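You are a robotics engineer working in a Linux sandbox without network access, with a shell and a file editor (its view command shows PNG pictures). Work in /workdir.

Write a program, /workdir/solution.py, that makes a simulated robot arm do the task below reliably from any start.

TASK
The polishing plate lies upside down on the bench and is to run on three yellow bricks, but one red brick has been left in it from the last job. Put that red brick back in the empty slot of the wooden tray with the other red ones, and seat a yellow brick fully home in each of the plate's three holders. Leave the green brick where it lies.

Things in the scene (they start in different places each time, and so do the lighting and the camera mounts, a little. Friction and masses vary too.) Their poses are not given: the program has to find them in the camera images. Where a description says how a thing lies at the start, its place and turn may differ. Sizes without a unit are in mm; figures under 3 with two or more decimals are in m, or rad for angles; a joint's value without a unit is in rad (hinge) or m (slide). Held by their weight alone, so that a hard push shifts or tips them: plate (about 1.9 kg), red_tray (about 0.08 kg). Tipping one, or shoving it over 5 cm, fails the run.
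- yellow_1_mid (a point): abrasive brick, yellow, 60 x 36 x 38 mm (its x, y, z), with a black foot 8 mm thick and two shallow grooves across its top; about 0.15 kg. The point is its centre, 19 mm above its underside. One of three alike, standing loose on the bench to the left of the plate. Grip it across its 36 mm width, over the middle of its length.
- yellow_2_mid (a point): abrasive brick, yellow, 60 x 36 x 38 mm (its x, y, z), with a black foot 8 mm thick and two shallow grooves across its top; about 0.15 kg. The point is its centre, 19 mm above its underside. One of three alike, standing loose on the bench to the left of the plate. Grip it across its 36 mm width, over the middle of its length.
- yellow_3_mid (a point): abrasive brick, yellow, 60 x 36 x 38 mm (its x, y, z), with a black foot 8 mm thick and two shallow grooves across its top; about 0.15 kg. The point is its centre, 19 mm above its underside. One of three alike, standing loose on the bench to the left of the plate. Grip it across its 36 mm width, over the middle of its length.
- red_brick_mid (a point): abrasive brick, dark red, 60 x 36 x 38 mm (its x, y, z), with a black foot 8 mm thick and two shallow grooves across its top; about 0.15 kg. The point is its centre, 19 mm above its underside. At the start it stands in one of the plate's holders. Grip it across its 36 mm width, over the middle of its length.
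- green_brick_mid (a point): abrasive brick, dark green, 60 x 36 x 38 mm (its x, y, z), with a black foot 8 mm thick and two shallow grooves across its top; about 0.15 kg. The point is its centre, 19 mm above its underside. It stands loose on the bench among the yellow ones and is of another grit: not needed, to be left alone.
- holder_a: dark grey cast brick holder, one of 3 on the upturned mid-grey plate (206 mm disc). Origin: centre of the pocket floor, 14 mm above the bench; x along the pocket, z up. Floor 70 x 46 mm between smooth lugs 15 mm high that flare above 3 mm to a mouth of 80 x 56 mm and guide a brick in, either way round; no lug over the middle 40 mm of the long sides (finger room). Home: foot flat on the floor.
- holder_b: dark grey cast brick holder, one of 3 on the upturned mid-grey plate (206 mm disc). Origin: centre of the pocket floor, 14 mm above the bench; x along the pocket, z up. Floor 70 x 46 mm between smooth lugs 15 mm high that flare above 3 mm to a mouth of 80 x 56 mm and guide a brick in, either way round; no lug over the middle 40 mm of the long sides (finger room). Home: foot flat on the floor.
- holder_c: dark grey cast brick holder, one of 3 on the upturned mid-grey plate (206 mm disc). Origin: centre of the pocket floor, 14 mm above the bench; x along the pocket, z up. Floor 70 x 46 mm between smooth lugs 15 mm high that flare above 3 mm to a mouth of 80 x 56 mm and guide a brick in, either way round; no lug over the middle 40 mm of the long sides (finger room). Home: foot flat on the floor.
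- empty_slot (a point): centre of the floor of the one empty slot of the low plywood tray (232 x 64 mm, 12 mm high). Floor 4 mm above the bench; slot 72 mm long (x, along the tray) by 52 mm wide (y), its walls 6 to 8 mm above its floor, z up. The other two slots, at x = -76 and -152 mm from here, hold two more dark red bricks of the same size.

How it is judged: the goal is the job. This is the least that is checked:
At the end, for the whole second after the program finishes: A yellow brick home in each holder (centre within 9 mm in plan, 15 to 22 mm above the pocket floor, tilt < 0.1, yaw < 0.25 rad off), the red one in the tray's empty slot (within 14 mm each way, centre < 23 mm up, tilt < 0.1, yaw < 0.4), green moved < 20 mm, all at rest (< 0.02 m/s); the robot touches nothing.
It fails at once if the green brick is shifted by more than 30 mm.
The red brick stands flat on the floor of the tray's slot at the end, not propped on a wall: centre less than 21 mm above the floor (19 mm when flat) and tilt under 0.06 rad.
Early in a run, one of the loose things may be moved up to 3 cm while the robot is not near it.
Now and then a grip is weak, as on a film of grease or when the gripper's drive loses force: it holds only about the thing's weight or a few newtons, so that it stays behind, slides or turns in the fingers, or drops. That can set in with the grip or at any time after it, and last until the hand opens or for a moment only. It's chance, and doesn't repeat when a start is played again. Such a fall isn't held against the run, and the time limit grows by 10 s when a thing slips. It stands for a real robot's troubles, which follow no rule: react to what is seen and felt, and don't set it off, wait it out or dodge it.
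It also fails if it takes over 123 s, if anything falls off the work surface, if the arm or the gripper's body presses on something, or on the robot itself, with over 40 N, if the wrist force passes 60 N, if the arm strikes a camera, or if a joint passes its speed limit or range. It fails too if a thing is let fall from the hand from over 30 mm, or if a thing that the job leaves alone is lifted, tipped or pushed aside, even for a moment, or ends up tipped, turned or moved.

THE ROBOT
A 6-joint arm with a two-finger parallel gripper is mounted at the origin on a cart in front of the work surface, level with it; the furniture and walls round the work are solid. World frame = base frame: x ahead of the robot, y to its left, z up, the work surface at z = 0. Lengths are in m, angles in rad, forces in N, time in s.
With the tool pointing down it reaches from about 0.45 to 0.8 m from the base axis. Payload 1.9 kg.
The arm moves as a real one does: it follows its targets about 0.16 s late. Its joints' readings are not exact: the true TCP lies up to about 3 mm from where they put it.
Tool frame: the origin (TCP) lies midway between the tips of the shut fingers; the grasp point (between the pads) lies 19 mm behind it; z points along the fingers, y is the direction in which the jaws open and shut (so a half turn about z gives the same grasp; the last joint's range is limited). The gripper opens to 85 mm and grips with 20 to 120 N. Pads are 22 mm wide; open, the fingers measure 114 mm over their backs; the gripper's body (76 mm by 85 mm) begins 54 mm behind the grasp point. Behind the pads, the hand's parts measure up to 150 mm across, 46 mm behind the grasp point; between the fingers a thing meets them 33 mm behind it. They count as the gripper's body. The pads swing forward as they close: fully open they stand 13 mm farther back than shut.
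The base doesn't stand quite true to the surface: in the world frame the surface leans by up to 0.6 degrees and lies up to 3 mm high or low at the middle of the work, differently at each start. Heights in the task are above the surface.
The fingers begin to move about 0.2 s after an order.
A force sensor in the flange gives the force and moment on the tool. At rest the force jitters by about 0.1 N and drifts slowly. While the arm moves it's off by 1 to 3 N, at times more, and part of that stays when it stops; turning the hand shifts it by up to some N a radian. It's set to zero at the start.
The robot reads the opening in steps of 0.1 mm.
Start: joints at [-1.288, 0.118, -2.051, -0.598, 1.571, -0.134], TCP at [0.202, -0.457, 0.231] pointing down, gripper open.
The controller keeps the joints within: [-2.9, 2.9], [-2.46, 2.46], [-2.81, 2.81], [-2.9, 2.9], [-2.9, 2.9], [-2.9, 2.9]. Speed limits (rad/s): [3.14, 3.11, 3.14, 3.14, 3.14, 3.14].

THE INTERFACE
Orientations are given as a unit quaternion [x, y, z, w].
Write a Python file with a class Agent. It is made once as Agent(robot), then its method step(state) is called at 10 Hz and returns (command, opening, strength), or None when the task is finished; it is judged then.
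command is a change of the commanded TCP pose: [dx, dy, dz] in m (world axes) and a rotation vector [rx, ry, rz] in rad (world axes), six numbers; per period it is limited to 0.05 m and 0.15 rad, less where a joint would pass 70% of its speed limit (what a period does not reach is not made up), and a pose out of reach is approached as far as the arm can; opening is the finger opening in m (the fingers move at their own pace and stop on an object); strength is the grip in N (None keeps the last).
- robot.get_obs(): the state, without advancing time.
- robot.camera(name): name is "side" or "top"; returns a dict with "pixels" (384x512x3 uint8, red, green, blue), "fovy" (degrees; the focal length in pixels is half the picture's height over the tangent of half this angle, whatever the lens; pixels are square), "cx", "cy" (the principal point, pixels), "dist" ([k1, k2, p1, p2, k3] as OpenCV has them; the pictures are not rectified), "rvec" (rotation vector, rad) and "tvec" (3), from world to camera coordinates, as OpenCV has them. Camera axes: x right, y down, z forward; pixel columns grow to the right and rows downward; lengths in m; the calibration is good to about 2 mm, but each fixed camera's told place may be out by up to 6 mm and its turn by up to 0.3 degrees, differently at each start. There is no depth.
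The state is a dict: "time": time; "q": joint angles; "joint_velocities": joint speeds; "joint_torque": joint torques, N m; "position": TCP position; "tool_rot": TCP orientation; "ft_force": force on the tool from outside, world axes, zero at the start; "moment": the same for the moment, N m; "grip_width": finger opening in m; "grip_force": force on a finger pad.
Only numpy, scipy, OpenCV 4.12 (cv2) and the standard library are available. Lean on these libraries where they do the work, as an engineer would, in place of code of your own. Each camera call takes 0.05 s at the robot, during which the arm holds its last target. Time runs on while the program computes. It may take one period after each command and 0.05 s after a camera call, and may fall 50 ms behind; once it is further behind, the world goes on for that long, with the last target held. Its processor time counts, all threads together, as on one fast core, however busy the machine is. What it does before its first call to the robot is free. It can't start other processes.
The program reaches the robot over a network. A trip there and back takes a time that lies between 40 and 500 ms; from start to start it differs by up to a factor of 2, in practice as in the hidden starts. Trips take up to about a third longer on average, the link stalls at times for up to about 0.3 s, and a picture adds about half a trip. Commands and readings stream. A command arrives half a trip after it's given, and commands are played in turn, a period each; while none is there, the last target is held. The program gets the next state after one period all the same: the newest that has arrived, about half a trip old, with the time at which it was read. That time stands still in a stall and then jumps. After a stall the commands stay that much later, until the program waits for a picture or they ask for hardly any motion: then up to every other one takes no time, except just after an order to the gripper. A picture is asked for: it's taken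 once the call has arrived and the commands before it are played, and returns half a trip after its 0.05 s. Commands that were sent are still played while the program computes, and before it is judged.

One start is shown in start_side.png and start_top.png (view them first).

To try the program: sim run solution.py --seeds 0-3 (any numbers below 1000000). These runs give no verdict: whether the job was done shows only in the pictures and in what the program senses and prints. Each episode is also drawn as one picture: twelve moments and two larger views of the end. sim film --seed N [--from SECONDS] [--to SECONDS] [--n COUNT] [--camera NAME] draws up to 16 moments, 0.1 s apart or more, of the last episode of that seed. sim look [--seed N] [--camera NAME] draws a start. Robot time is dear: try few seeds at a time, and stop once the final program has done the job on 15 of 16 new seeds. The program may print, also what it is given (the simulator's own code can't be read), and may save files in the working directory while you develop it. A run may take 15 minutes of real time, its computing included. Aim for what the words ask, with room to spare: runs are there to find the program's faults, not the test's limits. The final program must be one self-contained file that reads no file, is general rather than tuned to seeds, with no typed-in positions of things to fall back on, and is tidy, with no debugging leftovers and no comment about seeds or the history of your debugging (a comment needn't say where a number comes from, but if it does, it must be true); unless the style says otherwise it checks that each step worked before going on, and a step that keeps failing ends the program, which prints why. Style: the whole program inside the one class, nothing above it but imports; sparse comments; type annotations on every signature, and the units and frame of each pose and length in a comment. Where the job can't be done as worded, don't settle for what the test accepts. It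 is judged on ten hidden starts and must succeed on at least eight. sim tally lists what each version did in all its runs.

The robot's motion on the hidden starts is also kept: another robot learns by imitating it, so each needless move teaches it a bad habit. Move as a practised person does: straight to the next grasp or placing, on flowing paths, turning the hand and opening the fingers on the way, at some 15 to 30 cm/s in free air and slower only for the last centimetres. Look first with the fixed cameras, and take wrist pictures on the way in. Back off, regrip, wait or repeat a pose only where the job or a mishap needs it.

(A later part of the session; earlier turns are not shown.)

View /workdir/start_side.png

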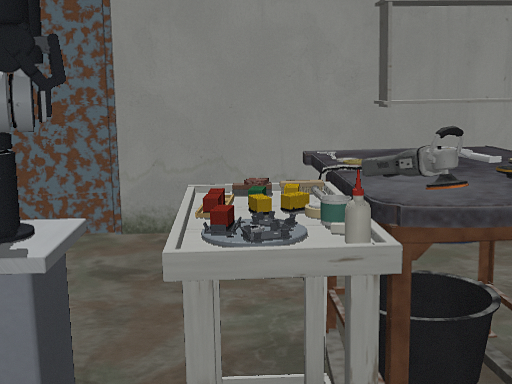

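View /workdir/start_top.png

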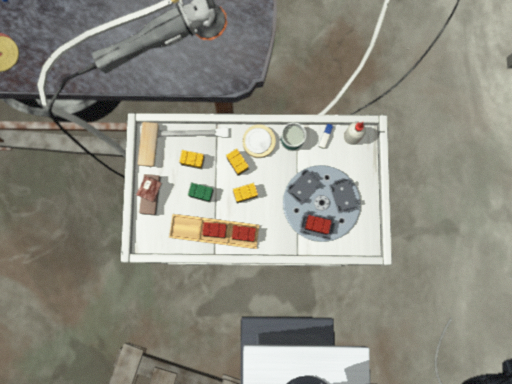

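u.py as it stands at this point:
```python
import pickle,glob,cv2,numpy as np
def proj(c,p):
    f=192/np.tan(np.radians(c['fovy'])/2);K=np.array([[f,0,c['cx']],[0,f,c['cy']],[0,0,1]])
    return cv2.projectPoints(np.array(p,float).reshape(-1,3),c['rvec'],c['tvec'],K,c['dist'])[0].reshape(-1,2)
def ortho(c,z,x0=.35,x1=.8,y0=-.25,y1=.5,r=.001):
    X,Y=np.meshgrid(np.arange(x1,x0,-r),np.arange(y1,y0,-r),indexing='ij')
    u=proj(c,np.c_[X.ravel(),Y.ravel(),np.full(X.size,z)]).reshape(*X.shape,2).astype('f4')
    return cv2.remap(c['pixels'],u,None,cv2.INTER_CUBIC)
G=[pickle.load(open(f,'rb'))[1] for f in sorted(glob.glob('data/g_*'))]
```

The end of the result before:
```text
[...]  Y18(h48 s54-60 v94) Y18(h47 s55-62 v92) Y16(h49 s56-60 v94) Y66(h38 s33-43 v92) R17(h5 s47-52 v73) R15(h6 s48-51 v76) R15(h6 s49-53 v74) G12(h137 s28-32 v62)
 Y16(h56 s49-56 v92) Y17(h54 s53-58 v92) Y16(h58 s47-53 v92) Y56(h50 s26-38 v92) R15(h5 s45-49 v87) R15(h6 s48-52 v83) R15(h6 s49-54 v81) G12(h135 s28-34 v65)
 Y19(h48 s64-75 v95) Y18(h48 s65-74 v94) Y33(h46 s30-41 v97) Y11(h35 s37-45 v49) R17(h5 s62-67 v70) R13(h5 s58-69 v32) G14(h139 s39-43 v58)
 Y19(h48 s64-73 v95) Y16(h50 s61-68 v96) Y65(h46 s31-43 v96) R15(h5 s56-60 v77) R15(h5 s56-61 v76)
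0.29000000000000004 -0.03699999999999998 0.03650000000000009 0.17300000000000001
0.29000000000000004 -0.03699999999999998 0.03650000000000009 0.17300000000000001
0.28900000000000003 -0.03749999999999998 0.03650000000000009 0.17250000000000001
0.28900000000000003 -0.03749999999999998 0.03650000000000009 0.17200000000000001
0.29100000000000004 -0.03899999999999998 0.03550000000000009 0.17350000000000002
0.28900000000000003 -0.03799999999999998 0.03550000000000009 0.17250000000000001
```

```bash
cd /workdir; cat > solution.py <<'E'
import itertools
from collections.abc import Generator
from types import SimpleNamespace
from typing import Any

import cv2
import numpy as np
from scipy import ndimage
from scipy.optimize import least_squares, linear_sum_assignment
from scipy.spatial import cKDTree
from scipy.spatial.transform import Rotation


class Agent:
    """Swaps the red brick in the polishing plate for three yellow ones.

    Lengths are in m, angles in rad, forces in N, times in s. Two frames are used:
      world: the robot's base frame, in which the hand is commanded;
      scene: the world as the top camera's told calibration has it, z above the bench.
    A hand pose is [x, y, z, yaw] of the TCP (world), pointing down, yaw along the pads.
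    A spot is [x, y, z, yaw] of the middle of a brick's underside (scene).
    """

    DT = 0.1

    BRICK = np.array([0.060, 0.036, 0.038])
    FOOT = 0.008
    TRAY = np.array([0.232, 0.064, 0.012])
    SLOT_PITCH = 0.076
    SLOT_FLOOR = 0.004
    PLATE_RADIUS = 0.103
    HOLDER_RADIUS = 0.062
    HOLDER_FLOOR = 0.014
    HOLE_RADIUS = 0.070
    SCREW_OFFSET = 0.020
    CAP_HEIGHT = 0.2895  # round cap of the wrist: behind the TCP on the tool axis
    CAP_RADIUS = 0.028

    GRIP_HEIGHT = 0.012  # TCP above the underside of a held brick
    CRUISE = 0.090  # TCP height between places (world)
    OPENING = 0.058
    STRENGTH = 25.0
    SPEED = 0.28
    ACCEL = 0.7
    TURN_RATE = 1.3

    def __init__(self, robot: Any) -> None:
        cv2.setNumThreads(1)
        self.robot = robot
        self.state = robot.get_obs()
        self.rotation = Rotation.from_quat(self.state["tool_rot"])
        axis = self.rotation.apply([1, 0, 0])
        self.pose = np.r_[self.state["position"], np.arctan2(axis[1], axis[0])]  # commanded
        self.opening = self.OPENING
        self.forces = [np.asarray(self.state["ft_force"])]
        self.caps = []  # pairs of the cap's centre (world) and its pixel
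        self.correction = np.zeros(6)  # turn and shift of the top camera (camera frame)
        self.plate = None  # [x, y, direction of the first holder] (scene)
        self.tray = None  # [x, y, direction of the empty slot] (scene)
        self.bricks = []
        self.script = self.job()

    def step(self, state: dict) -> tuple[np.ndarray, float, float] | None:
        self.state = state
        self.forces.append(np.asarray(state["ft_force"]))
        try:
            pose = next(self.script)
        except StopIteration:
            return None
        except RuntimeError as error:
            print(f"Stopped: {error}")
            return None
        rotation = Rotation.from_euler("xz", [np.pi, pose[3]])
        command = np.r_[pose[:3] - self.pose[:3], (rotation * self.rotation.inv()).as_rotvec()]
        self.pose, self.rotation = np.array(pose), rotation
        return command, self.opening, self.STRENGTH

    # ---- the job

    def job(self) -> Generator:
        self.look()
        red = [b for b in self.bricks if b.colour == "red" and b.spot[2] == self.HOLDER_FLOOR][0]
        goal = self.slot()
        yield from self.transfer(red, goal, True)
        free = self.holders()
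        todo = [b for b in self.bricks if b.colour == "yellow"]
        for k in range(3):
            b = min(todo, key=lambda b: (not b.fresh, np.linalg.norm(b.spot[:2] - self.pose[:2])))
            todo = [t for t in todo if t is not b]
            yield from self.transfer(b, self.holders()[k], False)
        yield from self.travel(self.pose + [-0.03, -0.15, 0.1, 0], 0.0)
        yield from self.settle()
        self.look()

    def transfer(self, brick: SimpleNamespace, goal: np.ndarray, first: bool) -> Generator:
        yaw = self.nearest_yaw(brick.spot, self.pose[3])
        if first:
            yield from self.travel(self.hand_pose(brick.spot, yaw) + [0, 0, 0.045, 0], 0.0)
            yield from self.settle()
            self.look()
        yield from self.travel(self.hand_pose(brick.spot, yaw), 0.0)
        yield self.pose
        self.opening = 0.0
        yield self.pose
        self.look()
        for _ in range(15):
            yield self.pose
            if self.state["grip_force"] > 10:
                break
        target = self.hand_pose(goal, self.nearest_yaw(goal, yaw))
        yield from self.travel(target + [0, 0, 0.008, 0], 0.015)
        base = np.median(self.forces[-6:], axis=0)
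        while self.pose[2] > target[2] - 0.008 and self.forces[-1][2] - base[2] < 3:
            yield self.pose - [0, 0, 0.001, 0]
        print("contact", self.state["position"] - target[:3], self.pose[2] - target[2])
        for _ in range(4):
            yield self.pose
        self.opening = self.OPENING
        yield self.pose
        brick.spot = goal
        self.look()
        while self.state["grip_width"] < 0.045:
            yield self.pose

    # ---- motion

    def hand_pose(self, spot: np.ndarray, yaw: float) -> np.ndarray:
        """Hand pose (world) that holds a brick standing at spot (scene)."""
        x, y, _ = self.to_world(spot[:3] + [0, 0, self.BRICK[2] / 2])
        return np.array([x, y, spot[2] + self.GRIP_HEIGHT, yaw])

    def nearest_yaw(self, spot: np.ndarray, yaw: float) -> float:
        """Hand yaw (world) along spot that is nearest to yaw and within the last joint's range."""
        options = spot[3] + np.pi * np.arange(-3, 4)
        options = options[abs(options - np.arctan2(spot[1], spot[0])) < 2.6]
        return options[np.argmin(abs(options - yaw))]

    def travel(self, goal: np.ndarray, end_speed: float) -> Generator:
        yield from self.path(goal, end_speed)

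    def path(self, goal: np.ndarray, end_speed: float) -> np.ndarray:
        """Hand poses (world), one a period, that rise, cross over and sink onto goal."""
        start = self.pose
        span = np.linalg.norm(goal[:2] - start[:2]) + 0.03 * abs(goal[3] - start[3])
        if span < 0.02 and goal[2] < start[2]:
            share = np.array([0, 1, 1.0])
            height = np.array([start[2], 0.6 * start[2] + 0.4 * goal[2], goal[2]])
        else:
            arc = np.linspace(0, np.pi / 2, 30)
            run = min(0.5, 0.07 / span) * (1 - np.cos(arc))
            bend = 0.03 * (1 - np.sin(arc))
            rise = [(0.0, start[2])] + [
                (r, self.CRUISE - b) for r, b in zip(run, bend) if start[2] < self.CRUISE - 0.03]
            sink = [(1.0, goal[2])] + [
                (1 - r, max(self.CRUISE, goal[2] + 0.03) - b) for r, b in zip(run, bend) if goal[2] < self.CRUISE]
            share, height = np.array(rise + sink[::-1]).T
        poses = start + np.outer(share, goal - start)
        poses[:, 2] = height
        weights = [1, 1, 1, self.SPEED / self.TURN_RATE]
        length = np.r_[0, np.cumsum(np.linalg.norm(np.diff(poses, axis=0) * weights, axis=1))]
        s = np.linspace(0, length[-1], int(length[-1] / 0.001) + 3)
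        poses = np.column_stack([np.interp(s, length, column) for column in poses.T])
        tangent = np.gradient(ndimage.gaussian_filter1d(poses[:, :3], 6, axis=0, mode="nearest"), s, axis=0)
        curvature = np.linalg.norm(np.gradient(tangent, s, axis=0), axis=1)
        limit = np.minimum(self.SPEED**2, 1.5 * self.ACCEL / (curvature + 1e-6))
        limit = np.minimum(limit, (0.04 + 3.0 * (s[-1] - s)) ** 2)
        limit[0], limit[-1] = 0.0, end_speed**2
        speed = np.sqrt((limit + 2 * self.ACCEL * abs(s[:, None] - s)).min(axis=1))
        time = np.r_[0, np.cumsum(2 * np.diff(s) / (speed[1:] + speed[:-1]))]
        ticks = np.linspace(0, time[-1], int(np.ceil(time[-1] / self.DT)) + 1)[1:]
        return np.column_stack([np.interp(ticks, time, column) for column in poses.T])

    def settle(self, tolerance: float = 0.003) -> Generator:
        for _ in range(15):
            if np.linalg.norm(self.state["position"] - self.pose[:3]) < tolerance:
                return
            yield self.pose

    # ---- cameras

    def picture(self, name: str) -> SimpleNamespace:
        shot = self.robot.camera(name)
        focal = shot["pixels"].shape[0] / 2 / np.tan(np.radians(shot["fovy"]) / 2)
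        return SimpleNamespace(
            rgb=shot["pixels"].astype(np.float32) / 255,
            matrix=np.array([[focal, 0, shot["cx"]], [0, focal, shot["cy"]], [0, 0, 1]]),
            dist=np.asarray(shot["dist"], float),
            rot=cv2.Rodrigues(np.asarray(shot["rvec"], float))[0],
            shift=np.asarray(shot["tvec"], float))

    @staticmethod
    def project(view: SimpleNamespace, points: np.ndarray) -> np.ndarray:
        local = np.reshape(points, (-1, 3)) @ view.rot.T + view.shift
        return cv2.projectPoints(local, np.zeros(3), np.zeros(3), view.matrix, view.dist)[0][:, 0]

    @staticmethod
    def unproject(view: SimpleNamespace, pixels: np.ndarray, z: float) -> np.ndarray:
        """Points at height z, in the frame of the view's calibration, seen at pixels."""
        flat = cv2.undistortPoints(np.array(pixels, float).reshape(-1, 1, 2), view.matrix, view.dist)[:, 0]
        rays = np.c_[flat, np.ones(len(flat))] @ view.rot
        eye = -view.rot.T @ view.shift
        return eye + rays * ((z - eye[2]) / rays[:, 2:])

    def corrected(self, correction: np.ndarray) -> SimpleNamespace:
        turn = cv2.Rodrigues(correction[:3])[0]
        return SimpleNamespace(matrix=self.top.matrix, dist=self.top.dist, rot=turn @ self.top.rot,
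                               shift=turn @ self.top.shift + correction[3:])

    def to_world(self, point: np.ndarray) -> np.ndarray:
        return self.unproject(self.corrected(self.correction), self.project(self.top, point), point[2])[0]

    def calibrate(self) -> bool:
        """Registers the top camera to the arm by the outline of the wrist's cap."""
        tool = Rotation.from_quat(self.state["tool_rot"])
        centre = self.state["position"] - tool.apply([0, 0, self.CAP_HEIGHT])
        view = self.corrected(self.correction)
        away = centre + view.rot.T @ view.shift
        angles = np.arctan2(away[1], away[0]) + np.linspace(-1.5, 1.5, 41)
        rim = centre + self.CAP_RADIUS * np.c_[np.cos(angles), np.sin(angles), 0 * angles]
        middle, rim = self.project(view, centre)[0], self.project(view, rim)
        if not np.all((middle > 30) & (middle < np.array(self.top.rgb.shape[1::-1]) - 30)):
            return False
        normals = (rim - middle) / np.linalg.norm(rim - middle, axis=1, keepdims=True)
        grey = self.top.rgb.mean(axis=2)

        def sample(pixels: np.ndarray) -> np.ndarray:
            return cv2.remap(grey, pixels.astype(np.float32), None, cv2.INTER_CUBIC)

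        reach = 3 if self.caps else 10
        shifts = np.mgrid[-reach:reach + 1, -reach:reach + 1].reshape(2, -1).T
        inside, outside = (sample(rim + shifts[:, None] + side * normals) for side in (-1.5, 1.5))
        shift = shifts[np.argmax((np.clip((outside - inside) / (inside + 0.05), 0, 0.6) - inside).sum(axis=1))]
        steps = np.linspace(-2.5, 2.5, 21)
        profiles = sample(rim[:, None] + shift + steps[:, None] * normals[:, None])
        contrast = profiles[:, -1] - profiles[:, 0]
        clear = contrast > 0.12
        if clear.sum() < 15:
            return False
        level = (profiles[clear] - profiles[clear, :1]) / contrast[clear, None]
        edge = steps[-1] - np.trapezoid(level, steps)

        def misfit(p: np.ndarray) -> np.ndarray:
            return np.r_[normals[clear] @ p[:2] + p[2] - edge, 2 * p[2]]

        fit = least_squares(misfit, np.zeros(3), loss="cauchy", f_scale=0.3)
        self.dbg = (fit.x, clear.sum(), np.sum(abs(fit.fun[:-1]) < 0.5))
        if np.sum(abs(fit.fun[:-1]) < 0.5) < 20:
            return False
        self.caps.append((centre, middle + shift + fit.x[:2]))
        points, pixels = (np.array(column) for column in zip(*self.caps))

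        def error(correction: np.ndarray) -> np.ndarray:
            miss = self.project(self.corrected(correction), points) - pixels
            return np.r_[miss.ravel() / 0.3, correction[:3] / 0.0025, correction[3:] / 0.004]

        self.correction = least_squares(error, self.correction, x_scale=0.003, method="lm").x
        return True

    # ---- perception

    def look(self) -> None:
        self.top = self.picture("top")
        self.state = self.robot.get_obs()
        self.ok = self.calibrate()
        self.segment()
        self.find_plate()
        reds = self.blobs("red")
        self.find_tray(reds)
        self.seen = []
        for colour, blobs in (("red", reds), ("yellow", self.blobs("yellow")), ("green", self.blobs("green"))):
            spots = [spot for spot in map(self.fit_brick, blobs) if spot is not None]
            self.seen += [(colour, s) for s in spots]
            self.track(colour, spots)

    def track(self, colour: str, spots: list[np.ndarray]) -> None:
        known = [b for b in self.bricks if b.colour == colour]
        for brick in known:
            brick.fresh = False
        if not known:
            self.bricks += [SimpleNamespace(colour=colour, spot=s, fresh=True) for s in spots]
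        elif spots:
            cost = np.array([[np.linalg.norm(b.spot[:2] - s[:2]) for s in spots] for b in known])
            for i, j in zip(*linear_sum_assignment(cost)):
                known[i].spot, known[i].fresh = spots[j], True

    def segment(self) -> None:
        """Colour masks of the top picture, at three times its resolution."""
        corners = self.project(self.top, np.array(list(itertools.product((0.33, 0.8), (-0.35, 0.55), (0.0,)))))
        low = np.maximum(corners.min(axis=0), 0).astype(int)
        high = corners.max(axis=0).astype(int)
        crop = self.top.rgb[low[1]:high[1], low[0]:high[0]]
        self.origin = low - 1 / 3
        hue, sat, value = cv2.split(cv2.cvtColor(cv2.resize(crop, None, fx=3, fy=3), cv2.COLOR_RGB2HSV))
        lit = value > 0.12
        red = ((hue < 20) | (hue > 340)) & lit
        warm = (hue >= 20) & (hue < 75) & lit
        if not self.bricks:
            self.vivid = np.percentile(sat[red & (sat > 0.3) & (value > 0.5)], 70)
        sat = sat / self.vivid
        core = cv2.morphologyEx((warm & (hue > 36) & (sat > 0.82)).astype(np.uint8), cv2.MORPH_OPEN, np.ones((9, 9)))
        near = cv2.dilate(core, cv2.getStructuringElement(cv2.MORPH_ELLIPSE, (11, 11))) > 0
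        self.masks = {"yellow": near & warm & (sat > 0.55), "red": red & (sat > 0.55),
                      "green": (hue > 100) & (hue < 175) & lit & (sat > 0.35),
                      "tray": (red | warm) & ~near & (sat > 0.33)}

    def blobs(self, name: str) -> list[np.ndarray]:
        """Outlines (pixels) of the patches of one colour."""
        mask = cv2.morphologyEx(self.masks[name].astype(np.uint8), cv2.MORPH_OPEN, np.ones((5, 5)))
        contours = cv2.findContours(mask, cv2.RETR_EXTERNAL, cv2.CHAIN_APPROX_NONE)[0]
        return [c[::3, 0] / 3 + self.origin for c in contours if cv2.contourArea(c) > 900]

    @staticmethod
    def box(spot: np.ndarray, size: np.ndarray, bottom: float = 0.0) -> np.ndarray:
        """Corners (scene) of the part above bottom of an upright box standing at spot."""
        x, y, z = np.array(list(itertools.product(
            (-size[0] / 2, size[0] / 2), (-size[1] / 2, size[1] / 2), (bottom, size[2])))).T
        cos, sin = np.cos(spot[3]), np.sin(spot[3])
        return spot[:3] + np.c_[cos * x - sin * y, sin * x + cos * y, z]

    def outside(self, view: SimpleNamespace, corners: np.ndarray, pixels: np.ndarray) -> np.ndarray:
        """Signed distance (pixels) of pixels from the silhouette of a convex body."""
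        image = self.project(view, corners)
        hull = image[cv2.convexHull(image.astype(np.float32), returnPoints=False)[:, 0]]
        edges = np.roll(hull, -1, axis=0) - hull
        normals = edges[:, ::-1] * [1, -1] / np.linalg.norm(edges, axis=1, keepdims=True)
        return (pixels @ normals.T - (hull * normals).sum(axis=1)).max(axis=1)

    def floor_under(self, point: np.ndarray) -> float:
        """Height (scene) of what a brick would stand on at point."""
        if self.plate is not None and np.linalg.norm(point[:2] - self.plate[:2]) < self.PLATE_RADIUS:
            return self.HOLDER_FLOOR
        if self.tray is not None and np.all(abs(self.relative(point, self.tray)) < self.TRAY[:2] / 2):
            return self.SLOT_FLOOR
        return 0.0

    @staticmethod
    def relative(point: np.ndarray, frame: np.ndarray) -> np.ndarray:
        """Plan position of point along and across frame, given as [x, y, ..., yaw]."""
        cos, sin = np.cos(frame[-1]), np.sin(frame[-1])
        return (point[..., :2] - frame[:2]) @ np.array([[cos, -sin], [sin, cos]])

    def fit_brick(self, outline: np.ndarray) -> np.ndarray | None:
        """Spot of the upright brick that has this outline (pixels), if one has."""
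        z = self.floor_under(self.unproject(self.top, outline.mean(axis=0), 0.03)[0])
        plan = self.unproject(self.top, outline, z + 0.023)[:, :2]
        (x, y), (a, b), angle = cv2.minAreaRect((plan * 1000).astype(np.float32))
        if not (50 < max(a, b) < 76 and 28 < min(a, b) < 52):
            return None

        def misfit(p: np.ndarray) -> np.ndarray:
            corners = self.box(np.array([p[0], p[1], z, p[2]]), self.BRICK, self.FOOT)
            return self.outside(self.top, corners, outline) - p[3]

        guess = [x / 1000, y / 1000, np.radians(angle + 90 * (a < b)), 0]
        fit = least_squares(misfit, guess, x_scale=[0.003, 0.003, 0.1, 1], method="lm", ftol=1e-3)
        self.q = (np.sqrt(np.mean(fit.fun**2)), fit.x[3])
        if np.sqrt(np.mean(fit.fun**2)) > 0.55 or abs(fit.x[3]) > 1.0:
            return None
        return np.array([fit.x[0], fit.x[1], z, fit.x[2]])

    def find_tray(self, reds: list[np.ndarray]) -> None:
        """Fits the tray's outline, starting from its last pose or from two red bricks in line."""
        outlines = self.blobs("tray")
        if not outlines:
            return
        pixels = np.vstack(outlines)
        guesses = [] if self.tray is None else [self.tray]
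        centres = [self.unproject(self.top, (r.min(axis=0) + r.max(axis=0)) / 2, 0.027)[0, :2] for r in reds]
        for middle, end in itertools.permutations(centres, 2):
            x, y = middle - end
            if abs(np.hypot(x, y) - self.SLOT_PITCH) < 0.016:
                if self.tray is None or np.cos(np.arctan2(y, x) - self.tray[2]) > 0:
                    guesses.append(np.r_[middle, np.arctan2(y, x)])

        def misfit(p: np.ndarray, points: np.ndarray) -> np.ndarray:
            return self.outside(self.top, self.box(np.insert(p, 2, 0), self.TRAY), points)

        best = 0
        for pose in guesses:
            for scale in (3.0, 0.5):
                points = pixels[abs(misfit(pose, pixels)) < 4 * scale]
                if len(points) < 50:
                    break
                pose = least_squares(misfit, pose, args=(points,), x_scale=[0.003, 0.003, 0.03],
                                     loss="cauchy", f_scale=scale, ftol=1e-3).x
            edge = self.relative(self.unproject(self.top, pixels, 0.006)[abs(misfit(pose, pixels)) < 1], pose)
            ends = np.sum((abs(edge[:, 0]) > self.TRAY[0] / 2 - 0.005) & (abs(edge[:, 1]) < 0.025))
            self.tq = (len(edge), ends)
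            if len(edge) > max(best, 140) and ends > 12:
                best, self.tray = len(edge), pose
                if best > 190:
                    return

    def find_plate(self) -> None:
        """Matches the plate's dark holes and bright screws to small spots in the picture."""
        turns = np.exp(2j * np.pi / 3 * np.arange(3))
        model = np.r_[0, -self.HOLE_RADIUS * turns,
                      np.outer(turns, self.HOLDER_RADIUS + 1j * self.SCREW_OFFSET * np.array([-1, 1])).ravel()]
        bright = np.arange(len(model)) > 3
        grey = np.log(self.top.rgb[..., 2] + 0.2)
        found, kinds = [], []
        for sign, sigma, z in ((1, 1.5, 0.010), (-1, 1.1, self.HOLDER_FLOOR)):
            smooth = cv2.GaussianBlur(sign * grey, (0, 0), sigma)
            xx, yy, xy = (cv2.Sobel(smooth, cv2.CV_32F, *order, scale=sigma**2 / 4) for order in ((2, 0), (0, 2), (1, 1)))
            spot = (xx + yy) / 2 - np.hypot((xx - yy) / 2, xy)
            peak = (spot == cv2.dilate(spot, np.ones((5, 5)))) & (spot > (0.07 if sign > 0 else 0.025))
            rows, columns = np.nonzero(peak[1:-1, 1:-1])
            if not len(rows):
                continue
            window = np.array([smooth[r:r + 3, c:c + 3] for r, c in zip(rows, columns)])
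            lines = np.stack([window.sum(axis=1), window.sum(axis=2)], axis=1)
            fine = (lines[..., 0] - lines[..., 2]) / (2 * (lines @ [1, -2, 1]))
            points = self.unproject(self.top, np.c_[columns, rows] + 1 + np.clip(fine, -1, 1), z)[:, :2] @ [1, 1j]
            points = points[(abs(points) < 0.85) & (points.real > 0.3)]
            found, kinds = np.r_[found, points], kinds + [sign < 0] * len(points)
        kinds = np.array(kinds, bool)
        apart = abs(found[:, None] - found)
        poses = []
        for a, b in itertools.combinations(range(len(model)), 2):
            if a in (0, 1, 4):
                i, j = np.nonzero((abs(apart - abs(model[b] - model[a])) < 0.002)
                                  & (kinds == bright[a])[:, None] & (kinds == bright[b]))
                turn = np.exp(1j * np.angle((found[j] - found[i]) / (model[b] - model[a])))
                poses += list((found[i] + found[j])[:, None] / 2 + np.outer(turn, model - (model[a] + model[b]) / 2))
        if not poses:
            return
        poses = np.array(poses)
        miss, index = cKDTree(np.c_[found.real, found.imag, kinds]).query(
            np.stack([poses.real, poses.imag, np.broadcast_to(bright, poses.shape)], axis=-1), distance_upper_bound=0.002)
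        best = np.argmax(np.maximum(0.004 - miss, 0).sum(axis=1))
        hit = np.isfinite(miss[best])
        self.pq = (hit.sum(), len(found))
        if hit.sum() < 4:
            return
        own, seen = model[hit], found[index[best, hit]]
        angle = np.angle(np.vdot(own - own.mean(), seen - seen.mean()))
        centre = seen.mean() - own.mean() * np.exp(1j * angle)
        if self.plate is not None:
            angle = self.plate[2] + (angle - self.plate[2] + np.pi / 3) % (2 * np.pi / 3) - np.pi / 3
        self.plate = np.array([centre.real, centre.imag, angle])

    def holders(self) -> list[np.ndarray]:
        angles = self.plate[2] + 2 * np.pi / 3 * np.arange(3)
        return [np.r_[self.plate[:2] + self.HOLDER_RADIUS * np.array([np.cos(a), np.sin(a)]),
                      self.HOLDER_FLOOR, a + np.pi / 2] for a in angles]

    def slot(self) -> np.ndarray:
        along = np.array([np.cos(self.tray[2]), np.sin(self.tray[2])])
        return np.r_[self.tray[:2] + self.SLOT_PITCH * along, self.SLOT_FLOOR, self.tray[2]]
E
cat > off.py <<'E'
from u import *
import time
from solution import Agent
np.set_printoptions(precision=1,suppress=True,linewidth=200)
P,L=pickle.load(open(sorted(glob.glob('data/e_*'))[-1],'rb'))
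class R:
    def __init__(s,c,o): s.c=c;s.o=o
    def get_obs(s): return s.o
    def camera(s,n): return s.c
def draw(a):
    im=cv2.resize((a.top.rgb[...,::-1]*255).astype('u1'),None,fx=3,fy=3,interpolation=cv2.INTER_CUBIC)
    def poly(c,col): cv2.polylines(im,[cv2.convexHull(((a.project(a.top,c)*3+1)*16).astype('i4'))],True,col,1,cv2.LINE_AA,4)
    for col,s in a.seen: poly(a.box(s,a.BRICK,a.FOOT),(255,0,0))
    if a.plate is not None:
        for h in a.holders(): poly(a.box(h,[.07,.046,0]),(0,255,0))
    if a.tray is not None: poly(a.box(a.slot(),[.072,.052,0]),(255,0,255)); poly(a.box(np.insert(a.tray,2,0),a.TRAY),(255,0,255))
    return im[350:820,400:1130]
if __name__=='__main__':
  I=[]
  for g in G:
    a=Agent(R(g[0],P[0][2])); t=time.process_time(); a.look(); t=time.process_time()-t
    b=Agent(R(g[2],P[0][2])); b.look()
    print('%.3f'%t,''.join(c[0] for c,s in a.seen),a.pq,a.tq,np.round(a.q,2).tolist(),(a.plate-b.plate)*1e3,(a.tray-b.tray)*1e3,[a.relative(s,h)*1e3 for c,s in a.seen for h in a.holders() if np.linalg.norm(s[:2]-h[:2])<.02])
    I.append(draw(a))
  r=R(P[0][0],P[0][2]); a=Agent(r)
  for p in P:
    r.c,r.o=p[0],p[2]; a.dbg=None; a.look(); print(a.ok,a.dbg,''.join(c[0] for c,s in a.seen),a.pq,a.tq,a.plate*1e3,a.tray*1e3,(a.to_world(np.array([.55,0,.03]))-[.55,0,.03])*1e3,(a.to_world(np.array([.45,.35,.03]))-[.45,.35,.03])*1e3)
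    if a.caps: print('   raw',(a.unproject(a.top,a.caps[-1][1],a.caps[-1][0][2])-a.caps[-1][0])*1e3)
  cv2.imwrite('pics/t.png',np.vstack([np.hstack([I[i] for i in k]) for k in ((0,1,4),(6,9,10),(13,14,15))]))
E
python3 off.py
```

View /workdir/pics/t.png

```text
0.047 rrryyy (np.int64(8), 146) (222, np.int64(38)) [0.15, -1.16] [  -0.    -0.  2094.3] [-0. -0. -0.] [array([ 1.3, -1.4])]
0.036 rrryyyg (np.int64(8), 144) (222, np.int64(38)) [0.15, -0.93] [ 0.   0.  -0.1] [-0.   0.3  0.3] [array([-1.1,  0.6])]
0.035 rrryyyg (np.int64(8), 134) (225, np.int64(39)) [0.23, -0.92] [-0.   0.  -0.2] [    0.1     0.5 -3141.6] [array([ 1.8, -0.6])]
0.040 rrryyy (np.int64(8), 147) (228, np.int64(38)) [0.31, -1.11] [  -0.    -0.  2094.2] [-0.   0.1 -0.1] [array([-0.8,  0.6])]
0.042 rrryyy (np.int64(8), 139) (131, np.int64(0)) [0.26, -1.16] [-0.  0. -0.] [ 0.  -0.  -0.8] [array([1. , 0.1])]
0.045 rrryyy (np.int64(8), 144) (108, np.int64(0)) [0.19, -1.15] [-0.   0.   0.1] [ 1.   0.1 14.4] [array([0.5, 0.8])]
0.034 rryyy (np.int64(8), 97) (216, np.int64(38)) [0.3, -1.42] [0.  0.  0.5] [ 0.   0.1 -0.5] []
0.036 rrryyy (np.int64(8), 142) (227, np.int64(39)) [0.19, -1.11] [    0.      0.  -2094.8] [-0.  -0.  -0.3] [array([1.2, 0.1])]
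0.040 rrryyy (np.int64(8), 145) (220, np.int64(38)) [0.24, -1.15] [  -0.     0.  2094.3] [ 0.  -0.   0.2] [array([-0.1, -0.5])]
0.041 rrryyy (np.int64(8), 112) (224, np.int64(37)) [0.19, -1.44] [   -0.     -0.  -2094.7] [-0.  -0.  -0.2] [array([0.9, 0.3])]
0.034 rrryyy (np.int64(8), 150) (225, np.int64(40)) [0.2, -1.28] [-0.   0.  -0.1] [ 0.  -0.2  0.2] [array([1.3, 0.9])]
0.043 rrryyyg (np.int64(8), 139) (222, np.int64(38)) [0.21, -0.96] [ 0.  -0.   0.2] [ 0.   1.  -3.6] [array([-1.3, -0.4])]
0.042 rrryyy (np.int64(8), 140) (225, np.int64(38)) [0.16, -1.27] [-0.  -0.  -0.2] [0.  0.  0.5] [array([-0.7, -0.3])]
0.044 ryyyg (np.int64(8), 139) (221, np.int64(38)) [0.23, -0.93] [ 0.  -0.   0.3] [ 0.   0.1 -0.1] [array([0.2, 0.6])]
0.032 rrryyy (np.int64(8), 100) (226, np.int64(38)) [0.18, -1.07] [ 0.  -0.   0.1] [ 0.  -0.  -0.1] [array([ 1.5, -0.4])]
0.035 rrry (np.int64(8), 108) (223, np.int64(38)) [0.16, -1.29] [ 0.   0.  -0.1] [-0.1  0.   0.7] [array([0.5, 0.4])]
False None rrryyyg (np.int64(8), 134) (225, np.int64(39)) [ 527.9   25.1 -947.3] [  442.9   313.4 -1704.3] [-0.  0.  0.] [ 0. -0.  0.]
True (array([ 0.7,  0.1, -0.3]), np.int64(41), np.int64(37)) rrryyyg (np.int64(8), 155) (224, np.int64(38)) [ 527.9   25.1 -947.2] [  442.8   312.8 -1703.6] [-1.8 -2.3  0. ] [-1.8 -2.2  0. ]
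   raw [[1.7 2.3 0. ]]
True (array([ 0.6, -1.2, -0.6]), np.int64(40), np.int64(40)) rrryyyg (np.int64(8), 164) (224, np.int64(38)) [ 527.9   25.  -946. ] [  442.8   312.7 -1703.9] [-2.3 -1.5  0. ] [-2.8 -1.1  0. ]
   raw [[2.1 1.1 0. ]]
True (array([ 0.9, -1. , -0.5]), np.int64(41), np.int64(41)) rrryyyg (np.int64(6), 167) (224, np.int64(38)) [ 527.7   25.3 -950.5] [  442.8   312.8 -1703.9] [-2.3 -1.6  0. ] [-2.8 -1.3  0. ]
   raw [[ 1.9  1.7 -0. ]]
True (array([ 1. , -1.1, -0.5]), np.int64(38), np.int64(32)) rrryyyg (np.int64(7), 196) (224, np.int64(38)) [ 528.1   25.5 -941.2] [  442.8   312.8 -1703.8] [-2.4 -1.6  0. ] [-2.9 -1.4  0. ]
   raw [[2.  1.4 0. ]]
True (array([ 1. , -1.1, -0.5]), np.int64(37), np.int64(35)) rrryyyg (np.int64(7), 181) (224, np.int64(38)) [ 528.1   25.3 -943.3] [  442.8   312.7 -1704.4] [-2.5 -1.7  0. ] [-3.  -1.5  0. ]
   raw [[2.1 1.5 0. ]]
False (array([ 0.2,  0.3, -0. ]), np.int64(32), np.int64(19)) ryyg (np.int64(8), 168) (155, np.int64(38)) [ 527.9   25.1 -947.5] [  443.    313.  -1705.7] [-2.5 -1.7  0. ] [-3.  -1.5  0. ]
   raw [[2.1 1.5 0. ]]
False (array([-0.1, -1.2, -0.5]), np.int64(22), np.int64(17)) rryy (np.int64(7), 170) (221, np.int64(38)) [ 527.7   25.3 -947.9] [  442.8   312.5 -1704. ] [-2.5 -1.7  0. ] [-3.  -1.5  0. ]
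   raw [[2.1 1.5 0. ]]
```

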